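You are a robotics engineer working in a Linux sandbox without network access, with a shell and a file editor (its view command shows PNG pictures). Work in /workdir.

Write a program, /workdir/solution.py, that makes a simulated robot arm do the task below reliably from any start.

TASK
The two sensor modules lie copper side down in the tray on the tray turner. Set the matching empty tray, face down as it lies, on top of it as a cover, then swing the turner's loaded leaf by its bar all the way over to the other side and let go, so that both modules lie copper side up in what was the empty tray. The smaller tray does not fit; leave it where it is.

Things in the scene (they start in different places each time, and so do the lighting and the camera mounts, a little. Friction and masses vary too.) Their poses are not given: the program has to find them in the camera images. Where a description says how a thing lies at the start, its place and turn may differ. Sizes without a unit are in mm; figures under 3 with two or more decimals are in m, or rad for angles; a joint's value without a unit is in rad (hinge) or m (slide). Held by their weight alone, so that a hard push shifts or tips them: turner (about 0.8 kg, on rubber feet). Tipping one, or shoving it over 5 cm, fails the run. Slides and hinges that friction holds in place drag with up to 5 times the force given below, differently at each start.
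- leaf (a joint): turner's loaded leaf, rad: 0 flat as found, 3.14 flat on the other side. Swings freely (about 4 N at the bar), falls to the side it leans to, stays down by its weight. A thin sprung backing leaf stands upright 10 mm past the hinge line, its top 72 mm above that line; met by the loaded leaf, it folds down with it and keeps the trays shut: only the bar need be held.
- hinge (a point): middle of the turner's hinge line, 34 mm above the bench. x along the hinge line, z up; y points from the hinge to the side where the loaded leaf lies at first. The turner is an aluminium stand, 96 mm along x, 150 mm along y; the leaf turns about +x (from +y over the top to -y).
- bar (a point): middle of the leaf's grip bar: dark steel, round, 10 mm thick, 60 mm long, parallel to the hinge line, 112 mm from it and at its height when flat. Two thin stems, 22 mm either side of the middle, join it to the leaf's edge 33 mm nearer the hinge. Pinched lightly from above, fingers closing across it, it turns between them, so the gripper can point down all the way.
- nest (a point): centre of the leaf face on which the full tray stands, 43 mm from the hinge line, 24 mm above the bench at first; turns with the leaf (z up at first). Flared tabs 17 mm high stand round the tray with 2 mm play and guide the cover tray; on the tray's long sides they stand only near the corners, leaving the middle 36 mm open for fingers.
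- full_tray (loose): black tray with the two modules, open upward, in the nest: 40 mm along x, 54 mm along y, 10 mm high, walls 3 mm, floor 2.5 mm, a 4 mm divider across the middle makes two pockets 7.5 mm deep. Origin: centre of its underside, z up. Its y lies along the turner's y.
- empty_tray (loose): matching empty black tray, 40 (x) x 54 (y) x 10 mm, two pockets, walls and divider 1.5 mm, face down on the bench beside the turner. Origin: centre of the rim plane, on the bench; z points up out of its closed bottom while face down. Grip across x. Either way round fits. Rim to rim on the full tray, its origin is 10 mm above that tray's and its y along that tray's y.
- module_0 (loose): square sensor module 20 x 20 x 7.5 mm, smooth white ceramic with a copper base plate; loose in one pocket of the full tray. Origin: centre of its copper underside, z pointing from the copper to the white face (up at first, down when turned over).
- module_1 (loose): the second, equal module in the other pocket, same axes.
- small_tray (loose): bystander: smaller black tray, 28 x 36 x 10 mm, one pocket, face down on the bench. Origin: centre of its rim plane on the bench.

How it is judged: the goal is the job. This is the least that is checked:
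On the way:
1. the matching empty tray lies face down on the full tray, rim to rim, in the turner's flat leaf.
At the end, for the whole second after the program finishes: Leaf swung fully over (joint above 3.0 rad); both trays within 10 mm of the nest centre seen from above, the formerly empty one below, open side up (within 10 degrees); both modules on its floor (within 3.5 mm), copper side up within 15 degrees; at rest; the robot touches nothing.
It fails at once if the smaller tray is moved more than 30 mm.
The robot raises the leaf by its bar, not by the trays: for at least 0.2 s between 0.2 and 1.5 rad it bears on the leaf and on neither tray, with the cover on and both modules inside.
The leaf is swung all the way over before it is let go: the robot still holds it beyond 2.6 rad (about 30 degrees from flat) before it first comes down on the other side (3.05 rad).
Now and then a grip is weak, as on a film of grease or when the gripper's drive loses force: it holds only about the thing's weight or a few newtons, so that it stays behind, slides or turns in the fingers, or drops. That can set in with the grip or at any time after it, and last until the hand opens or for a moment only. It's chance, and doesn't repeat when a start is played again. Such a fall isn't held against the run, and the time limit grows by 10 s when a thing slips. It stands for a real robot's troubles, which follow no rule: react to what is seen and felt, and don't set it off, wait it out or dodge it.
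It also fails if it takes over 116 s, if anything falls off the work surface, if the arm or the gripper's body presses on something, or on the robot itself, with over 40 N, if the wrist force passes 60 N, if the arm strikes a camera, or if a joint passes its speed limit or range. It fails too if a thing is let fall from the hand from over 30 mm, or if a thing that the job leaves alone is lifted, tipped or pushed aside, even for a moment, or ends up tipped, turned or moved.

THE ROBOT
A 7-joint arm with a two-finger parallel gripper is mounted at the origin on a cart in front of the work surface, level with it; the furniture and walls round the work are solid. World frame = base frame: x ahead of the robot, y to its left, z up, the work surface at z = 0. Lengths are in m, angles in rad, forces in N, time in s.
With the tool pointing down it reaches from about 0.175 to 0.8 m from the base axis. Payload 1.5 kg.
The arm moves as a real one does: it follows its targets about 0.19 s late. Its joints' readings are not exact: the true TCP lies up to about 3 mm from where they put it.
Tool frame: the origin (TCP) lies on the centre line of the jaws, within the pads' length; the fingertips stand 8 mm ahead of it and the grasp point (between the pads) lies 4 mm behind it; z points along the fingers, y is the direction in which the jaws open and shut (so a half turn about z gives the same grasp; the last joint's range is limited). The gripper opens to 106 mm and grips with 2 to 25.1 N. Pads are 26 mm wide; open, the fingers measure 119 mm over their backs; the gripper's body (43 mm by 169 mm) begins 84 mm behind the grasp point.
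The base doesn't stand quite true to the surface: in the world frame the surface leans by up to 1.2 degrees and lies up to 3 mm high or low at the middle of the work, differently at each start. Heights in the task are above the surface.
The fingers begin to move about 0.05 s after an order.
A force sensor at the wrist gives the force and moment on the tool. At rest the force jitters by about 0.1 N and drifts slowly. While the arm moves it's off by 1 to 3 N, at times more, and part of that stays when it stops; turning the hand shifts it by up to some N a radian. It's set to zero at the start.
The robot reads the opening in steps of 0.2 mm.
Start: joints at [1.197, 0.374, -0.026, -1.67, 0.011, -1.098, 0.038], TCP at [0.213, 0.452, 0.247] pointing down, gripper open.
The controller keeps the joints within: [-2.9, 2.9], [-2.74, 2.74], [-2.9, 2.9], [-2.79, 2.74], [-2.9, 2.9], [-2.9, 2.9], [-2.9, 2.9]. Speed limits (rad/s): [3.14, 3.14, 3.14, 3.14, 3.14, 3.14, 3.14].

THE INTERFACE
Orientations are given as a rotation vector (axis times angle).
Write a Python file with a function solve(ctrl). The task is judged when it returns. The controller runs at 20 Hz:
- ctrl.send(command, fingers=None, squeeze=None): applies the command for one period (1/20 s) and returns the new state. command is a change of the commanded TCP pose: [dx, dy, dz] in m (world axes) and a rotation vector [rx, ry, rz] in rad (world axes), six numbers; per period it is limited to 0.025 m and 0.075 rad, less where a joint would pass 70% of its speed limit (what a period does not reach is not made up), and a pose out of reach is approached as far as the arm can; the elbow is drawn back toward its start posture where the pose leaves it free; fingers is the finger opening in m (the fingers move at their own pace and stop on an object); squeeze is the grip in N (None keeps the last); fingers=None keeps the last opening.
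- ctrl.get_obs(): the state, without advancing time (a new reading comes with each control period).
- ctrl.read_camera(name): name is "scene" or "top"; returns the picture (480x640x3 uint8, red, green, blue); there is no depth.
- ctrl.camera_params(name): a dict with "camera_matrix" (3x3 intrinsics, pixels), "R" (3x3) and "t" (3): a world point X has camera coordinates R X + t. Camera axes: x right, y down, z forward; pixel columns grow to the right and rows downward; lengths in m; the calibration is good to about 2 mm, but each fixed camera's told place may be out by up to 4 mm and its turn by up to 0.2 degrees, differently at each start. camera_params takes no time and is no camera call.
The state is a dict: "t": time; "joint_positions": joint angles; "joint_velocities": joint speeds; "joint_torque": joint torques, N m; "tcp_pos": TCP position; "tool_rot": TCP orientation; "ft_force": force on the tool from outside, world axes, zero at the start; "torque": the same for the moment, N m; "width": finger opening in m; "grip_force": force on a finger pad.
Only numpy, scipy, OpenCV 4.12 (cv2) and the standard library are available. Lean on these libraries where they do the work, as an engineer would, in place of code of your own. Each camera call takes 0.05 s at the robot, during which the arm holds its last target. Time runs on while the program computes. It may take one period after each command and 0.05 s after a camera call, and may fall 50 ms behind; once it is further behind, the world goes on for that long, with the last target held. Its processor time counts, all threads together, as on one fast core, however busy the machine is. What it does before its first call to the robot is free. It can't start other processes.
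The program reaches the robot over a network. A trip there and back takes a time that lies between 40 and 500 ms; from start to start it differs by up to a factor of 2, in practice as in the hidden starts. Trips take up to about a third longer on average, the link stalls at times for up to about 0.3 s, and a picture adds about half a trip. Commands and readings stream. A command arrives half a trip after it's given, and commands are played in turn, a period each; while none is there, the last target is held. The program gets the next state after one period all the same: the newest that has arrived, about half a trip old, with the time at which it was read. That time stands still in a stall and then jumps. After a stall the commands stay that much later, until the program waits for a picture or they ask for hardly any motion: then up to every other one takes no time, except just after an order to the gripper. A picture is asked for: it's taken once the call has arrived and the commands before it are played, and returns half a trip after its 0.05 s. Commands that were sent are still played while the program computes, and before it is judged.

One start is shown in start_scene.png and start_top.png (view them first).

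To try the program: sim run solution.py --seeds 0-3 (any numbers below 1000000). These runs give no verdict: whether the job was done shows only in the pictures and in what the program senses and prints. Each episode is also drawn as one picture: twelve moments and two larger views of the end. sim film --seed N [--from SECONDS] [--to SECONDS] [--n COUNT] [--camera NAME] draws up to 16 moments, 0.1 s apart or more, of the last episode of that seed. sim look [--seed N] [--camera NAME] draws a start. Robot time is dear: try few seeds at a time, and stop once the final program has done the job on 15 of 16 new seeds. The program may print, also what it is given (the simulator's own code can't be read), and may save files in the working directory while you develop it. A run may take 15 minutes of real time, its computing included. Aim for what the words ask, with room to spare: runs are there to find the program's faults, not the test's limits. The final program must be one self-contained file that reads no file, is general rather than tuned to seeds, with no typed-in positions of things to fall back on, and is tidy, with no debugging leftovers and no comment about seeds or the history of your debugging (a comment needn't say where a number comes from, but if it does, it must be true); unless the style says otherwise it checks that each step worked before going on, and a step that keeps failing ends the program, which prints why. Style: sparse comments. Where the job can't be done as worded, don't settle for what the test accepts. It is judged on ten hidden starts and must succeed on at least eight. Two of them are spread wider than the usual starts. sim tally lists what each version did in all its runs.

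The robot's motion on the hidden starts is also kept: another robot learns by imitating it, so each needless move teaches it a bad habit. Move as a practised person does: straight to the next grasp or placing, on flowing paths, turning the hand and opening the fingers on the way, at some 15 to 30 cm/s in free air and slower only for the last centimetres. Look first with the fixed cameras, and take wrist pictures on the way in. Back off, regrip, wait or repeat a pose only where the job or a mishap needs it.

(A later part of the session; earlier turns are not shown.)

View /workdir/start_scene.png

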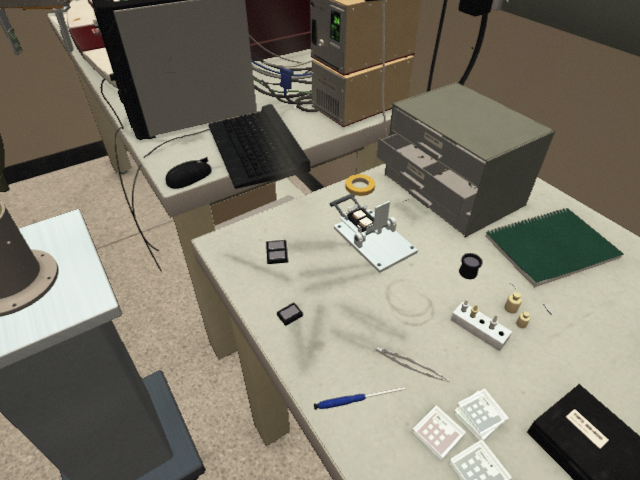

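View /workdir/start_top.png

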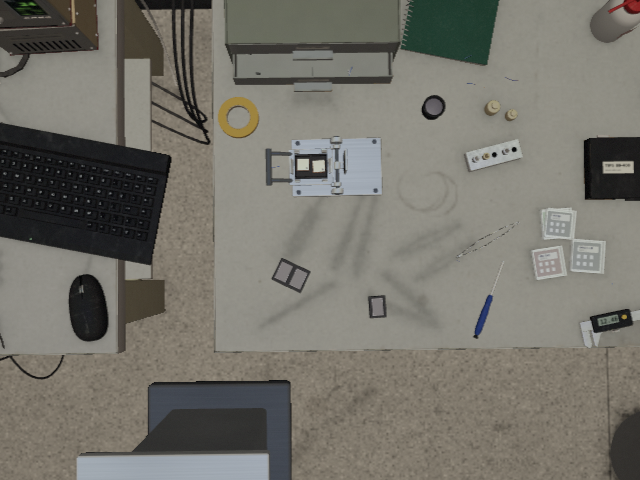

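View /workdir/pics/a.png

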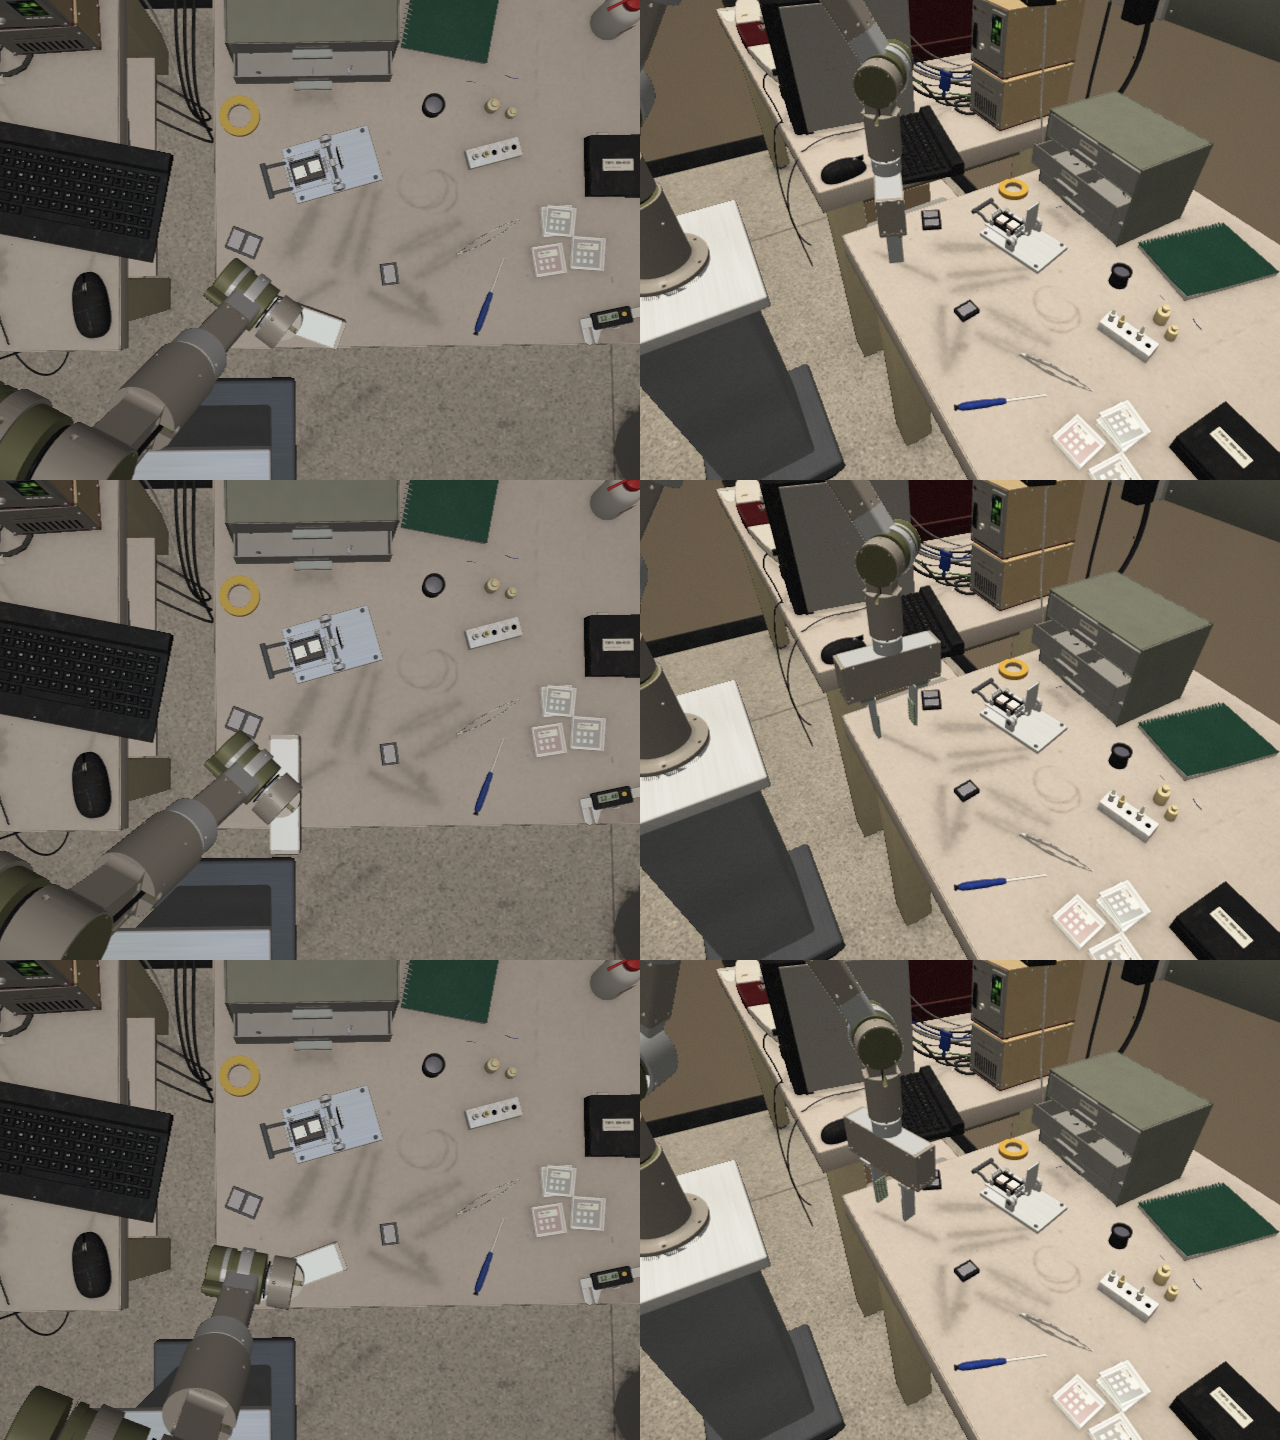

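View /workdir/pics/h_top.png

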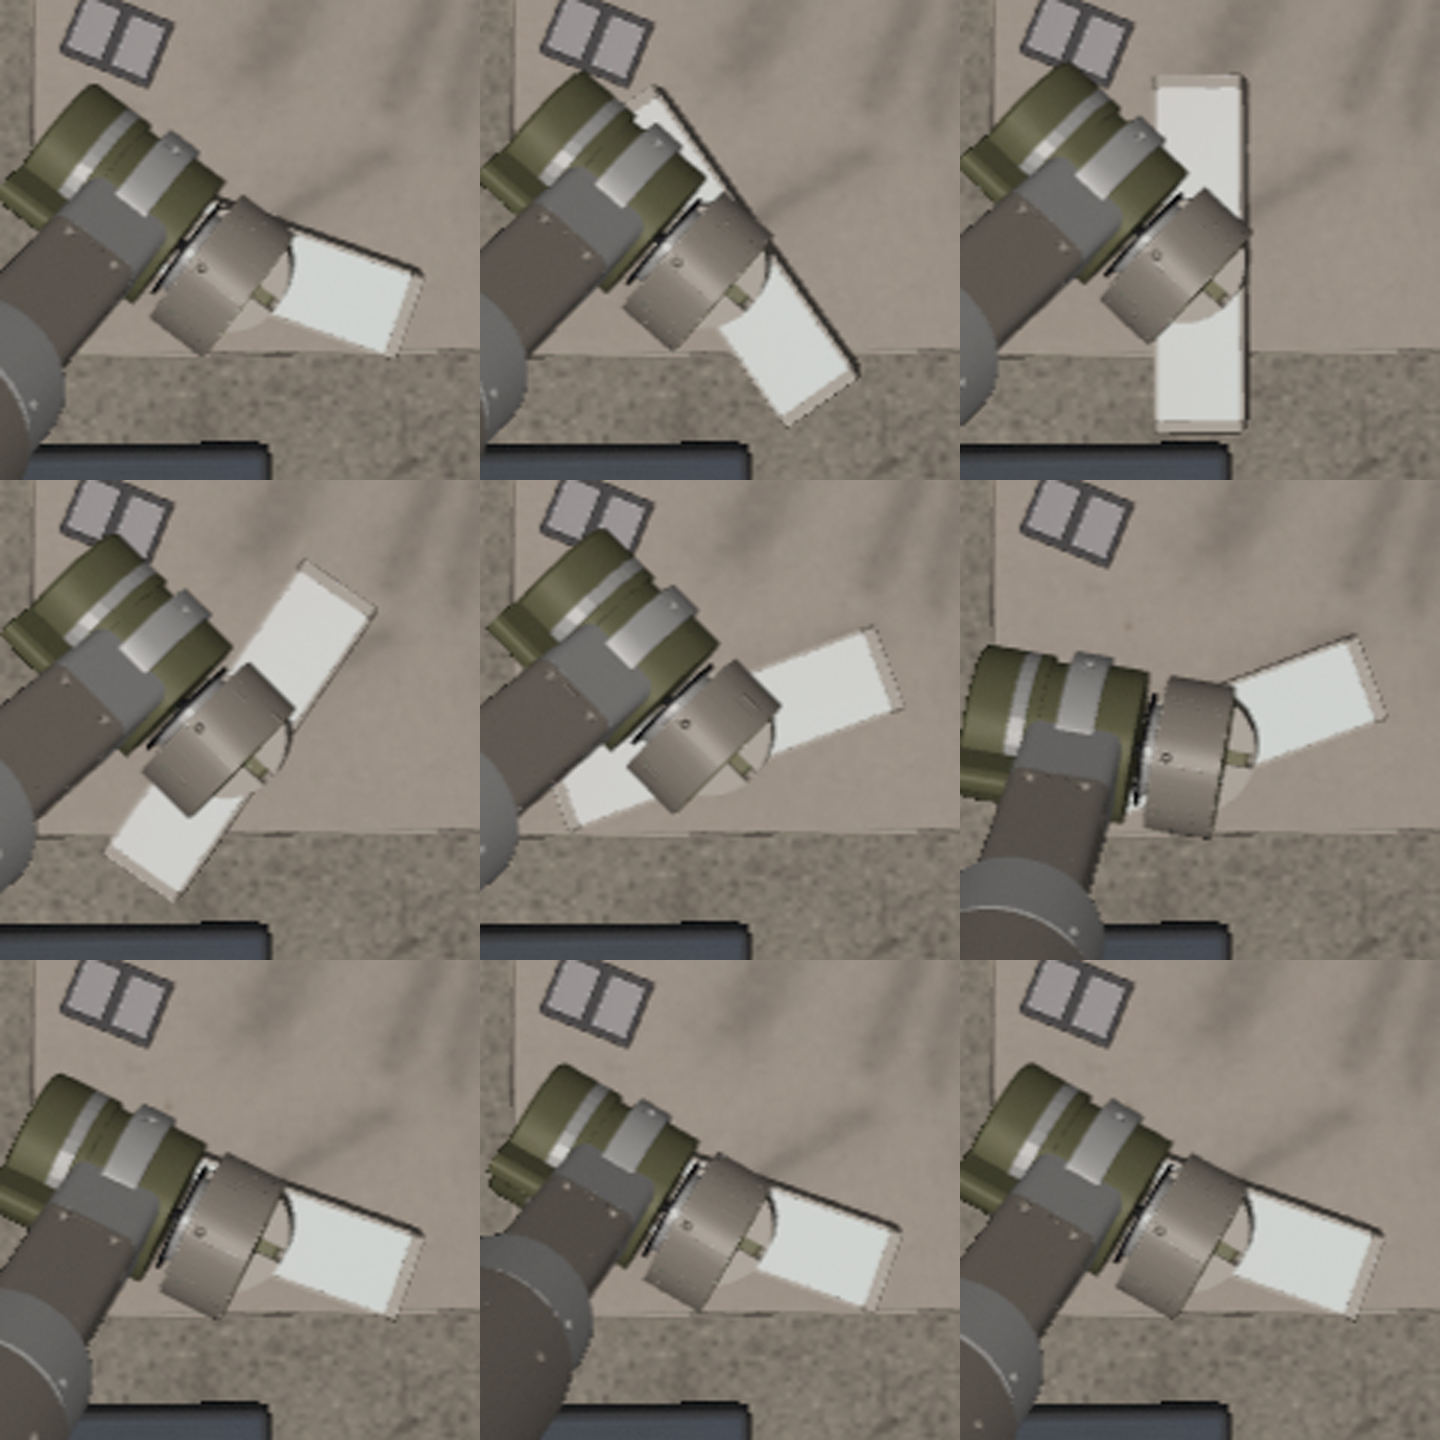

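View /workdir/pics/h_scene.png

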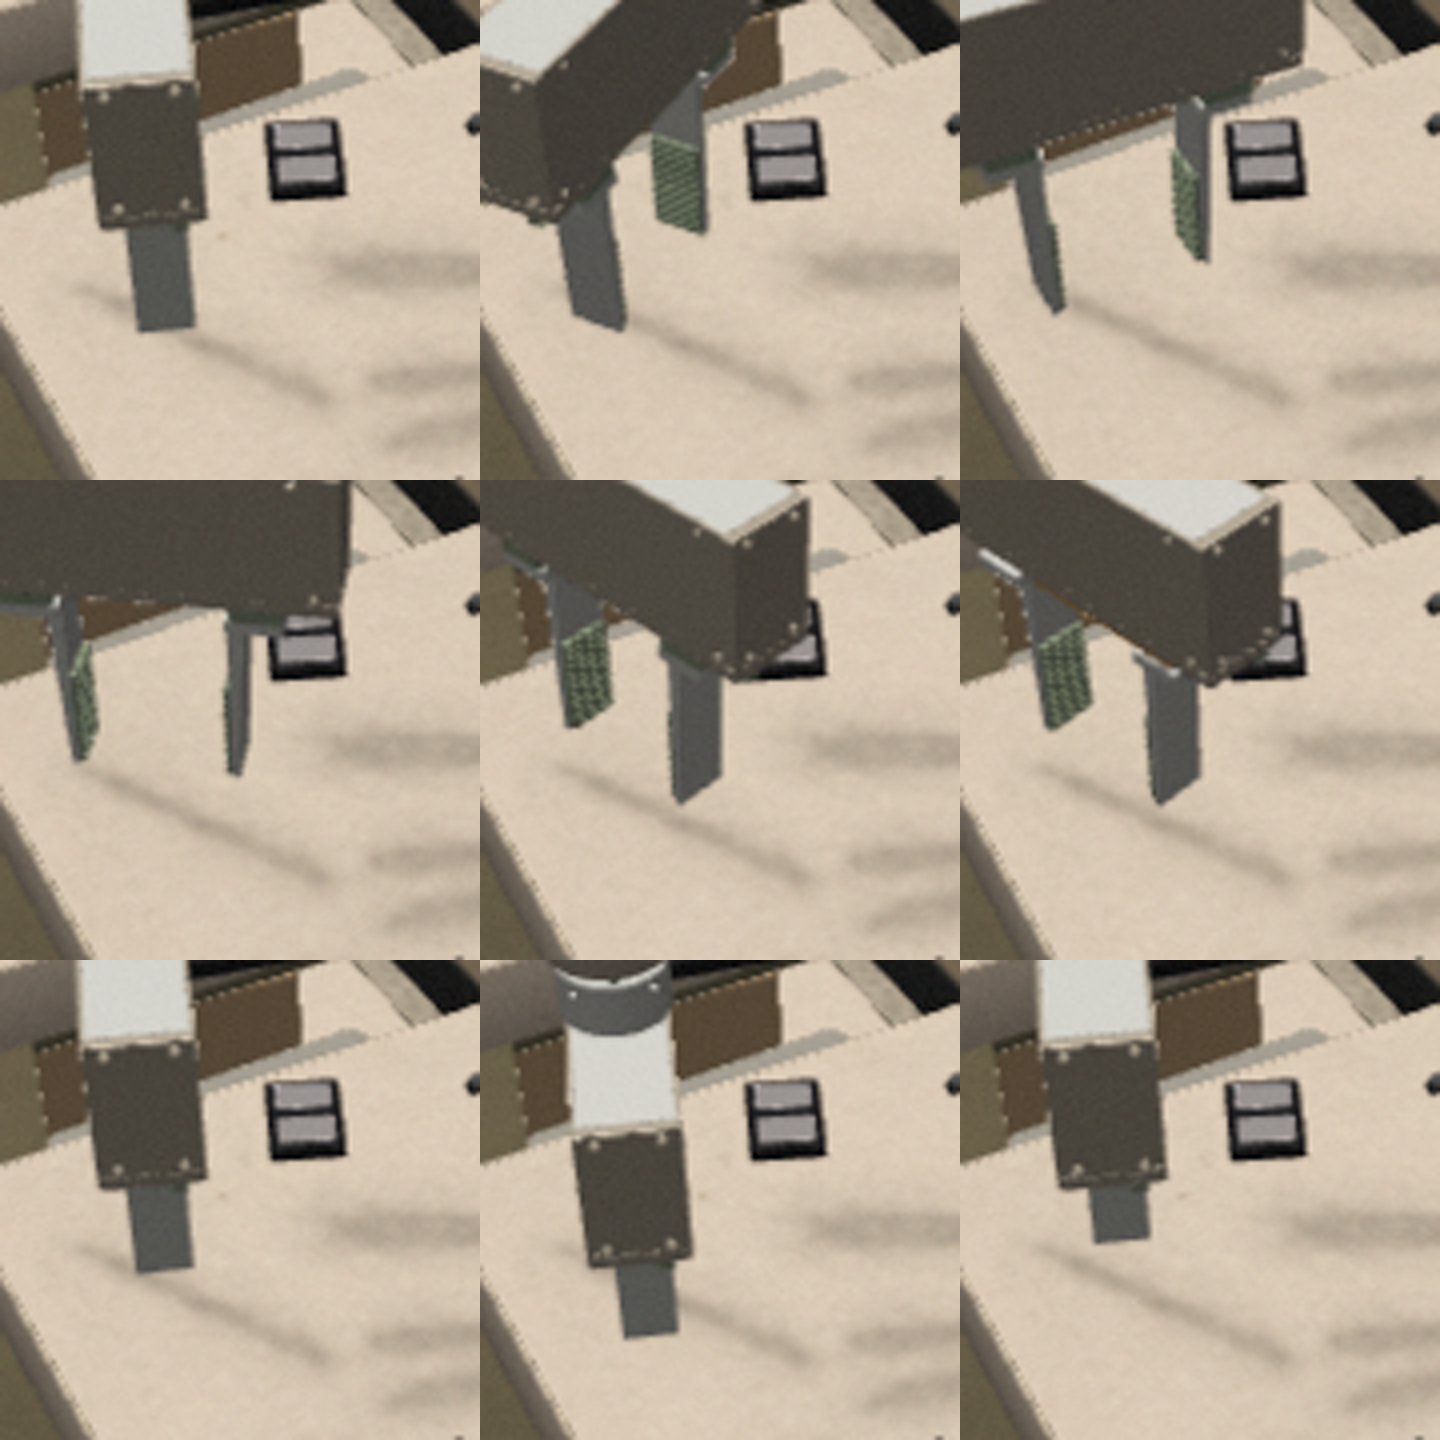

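```bash
cd /workdir; cat > vis.py <<'E'
import cv2
import numpy as np
from scipy.optimize import least_squares

MM = 1e-3
CAMERAS = ("top", "scene")
G = dict(sx=41., sy=64., sz=10., sr=3.5, px=16., py0=3., py1=23.5, bx=21.5, by=84.5, fx=20.5, fy=78.5, bz0=88., bz1=165., ft=6.5, fw=13., plz=8.)


def pose(position=(0, 0, 0), rotvec=(0, 0, 0)):
    T = np.eye(4)
    T[:3, :3] = cv2.Rodrigues(np.array(rotvec, float))[0]
    T[:3, 3] = position
    return T


def flat(x, y, yaw, z=0.0):
    return pose((x, y, z), (0, 0, yaw))


def apply(T, points):
    return np.asarray(points) @ T[:3, :3].T + T[:3, 3]


def yaw_of(T):
    return np.arctan2(T[1, 0], T[0, 0])


def unit(v):
    return v / (np.linalg.norm(v, axis=-1, keepdims=True) + 1e-12)


# An edge sample is a row of nine numbers in mm: point, direction, step to the darker side.

def line(a, b, dark, spacing=3.0, margin=2.0):
    a, b = np.array(a, float), np.array(b, float)
    length = np.linalg.norm(b - a)
    along = (b - a) / length
    s = np.linspace(margin, length - margin, max(2, round(length / spacing)))
    return np.hstack([a + s[:, None] * along, np.tile(np.r_[along, unit(np.array(dark, float))], (len(s), 1))])


def bright_patch(x0, x1, y0, y1, z):
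    return np.vstack([line((x0, y0, z), (x1, y0, z), (0, -1, 0)), line((x0, y1, z), (x1, y1, z), (0, 1, 0)),
                      line((x0, y0, z), (x0, y1, z), (-1, 0, 0)), line((x1, y0, z), (x1, y1, z), (1, 0, 0))])


def dark_box(box, eye, spacing=3.0):
    box = np.array(box, float)
    facing = np.array([eye < box[0], eye > box[1]])
    rows = []
    for k in range(3):
        i, j = (k + 1) % 3, (k + 2) % 3
        for si, sj in np.ndindex(2, 2):
            if facing[si, i] != facing[sj, j]:
                ends = box.copy()
                ends[:, i], ends[:, j] = box[si, i], box[sj, j]
                rows.append(line(*ends, box.mean(0) - ends.mean(0), spacing))
    return np.vstack(rows)


def dark_rod(a, b, radius, eye):
    a, b = np.array(a, float), np.array(b, float)
    side = radius * unit(np.cross(b - a, eye - a))
    return np.vstack([line(a + s, b + s, -s) for s in (side, -side)])


def dark_disc(centre, radius):
    a = np.arange(10) * np.pi / 5
    out = np.c_[np.cos(a), np.sin(a), 0 * a]
    return np.hstack([centre + radius * out, np.cross((0, 0, 1), out), -out])


def unhidden(edges, eye, *boxes):
    for box in boxes:
        t = (np.array(box)[:, None] - edges[:, :3]) / (eye - edges[:, :3])
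        edges = edges[t.max(0).min(1) < np.maximum(t.min(0).max(1), 0)]
    return edges


BACKING = ((-20, -16, 20), (20, -7, 109))
TRAY = ((-20, -27, 0), (20, 27, 10))


def bar_edges(eye, side=1):
    y = 112 * side
    ends = [line((x, y - 5, 34), (x, y + 5, 34), (-x, 0, 0)) for x in (-30, 30)]
    return np.vstack([dark_rod((-30, y, 34), (30, y, 34), 5, eye), *ends])


def turner_edges(eye):
    screws = [dark_disc((x * G['sx'], y * G['sy'], G['sz']), G['sr']) for x in (-1, 1) for y in (-1, 1)]
    leaf = ((-31, 0, 18), (31, 80, 41))
    posts = ((-48, -10, 10), (48, 10, 44))
    return np.vstack([unhidden(np.vstack(screws), eye, BACKING, leaf, posts), unhidden(bar_edges(eye), eye, BACKING)])


def tray_edges(eye):
    return dark_box(TRAY, eye)


def cover_edges(eye):
    x, a, b = G['px'], G['py0'], G['py1']
    return np.vstack([tray_edges(eye), bright_patch(-x, x, a, b, 10), bright_patch(-x, x, -b, -a, 10)])


def hand_edges(eye, width):
    bx, by, z0, z1 = G['bx'], G['by'], G['bz0'], G['bz1']
    face = bright_patch(-G['fx'], G['fx'], -G['fy'], G['fy'], z1)
    if eye[2] > 3 * np.hypot(*eye[:2]):
        return face[np.abs(face[:, 1]) > 40]
    body = dark_box(((-bx, -by, z0), (bx, by, z1)), eye, 5)
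    face = face[np.einsum('ij,ij->i', face[:, 6:], eye - face[:, :3]) > 100]
    h = width / MM / 2
    boxes = [((-G['fw'], h, -8), (G['fw'], h + G['ft'], 60)), ((-G['fw'], -h - G['ft'], -8), (G['fw'], -h, 60))]
    fingers = [unhidden(dark_box(a, eye), eye, b, ((-bx - 3, -by - 3, z0 - 10), (bx + 3, by + 3, z1))) for a, b in (boxes, boxes[::-1])]
    return np.vstack([face, body[(body[:, 2] < z1 - 1) & (np.abs(body[:, 1]) > 65)], *fingers])


class View:
    def __init__(self, name, image, params):
        self.name = name
        self.gray = cv2.cvtColor(image, cv2.COLOR_RGB2GRAY).astype(np.float32)
        self.K = np.array(params["camera_matrix"])
        self.T = np.eye(4)
        self.T[:3, :3], self.T[:3, 3] = params["R"], params["t"]

    def pixels(self, T, points):
        q = apply(T, points) @ self.K.T
        return q[:, :2] / q[:, 2:]

    def sample(self, uv):
        uv = uv.astype(np.float32)
        return cv2.remap(self.gray, uv[..., 0], uv[..., 1], cv2.INTER_CUBIC, borderMode=cv2.BORDER_REPLICATE)

    def match(self, T, model, reach=0):
        """Pair a model's edges, at pose T in the camera's frame, with edges in the picture."""
        edges = model(np.linalg.inv(T)[:3, 3] / MM) * MM
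        points = edges[:, :3]
        uv = self.pixels(T, points)
        along = self.pixels(T, points + edges[:, 3:6]) - uv
        normal = unit(along[:, ::-1] * (1, -1))
        normal *= np.sign(np.sum(normal * (uv - self.pixels(T, points + edges[:, 6:])), 1))[:, None]
        ...
E
cat > t2.py <<'E'
import pickle,cv2,numpy as np
from vis import *
d=pickle.load(open('data/ex1.pkl','rb'))
out=[]
for n,c in (('scene',(255,215)),('top',(290,310))):
  row=[]
  for i in (2,3,5):
    p=d['pics'][i];v=View(n,p[n],d['cp'][n]);o=p['obs']
    T=v.T@pose(o['tcp_pos'],o['tool_rot'])@pose(rotvec=(np.pi,0,0))
    e=hand_edges(np.linalg.inv(T)[:3,3]/MM,o['width'])*MM
    uv=v.pixels(T,e[:,:3]);w=65;s=5
    im=cv2.resize(p[n][c[1]-w:c[1]+w,c[0]-w:c[0]+w,::-1],None,fx=s,fy=s,interpolation=cv2.INTER_CUBIC)
    for u in uv: cv2.circle(im,tuple(np.int32((u-c+w+.5)*s)),1,(0,0,255),-1)
    row.append(im)
  out.append(np.hstack(row))
cv2.imwrite('pics/a.png',np.vstack(out))
E
python3 t2.py
```

View /workdir/pics/a.png

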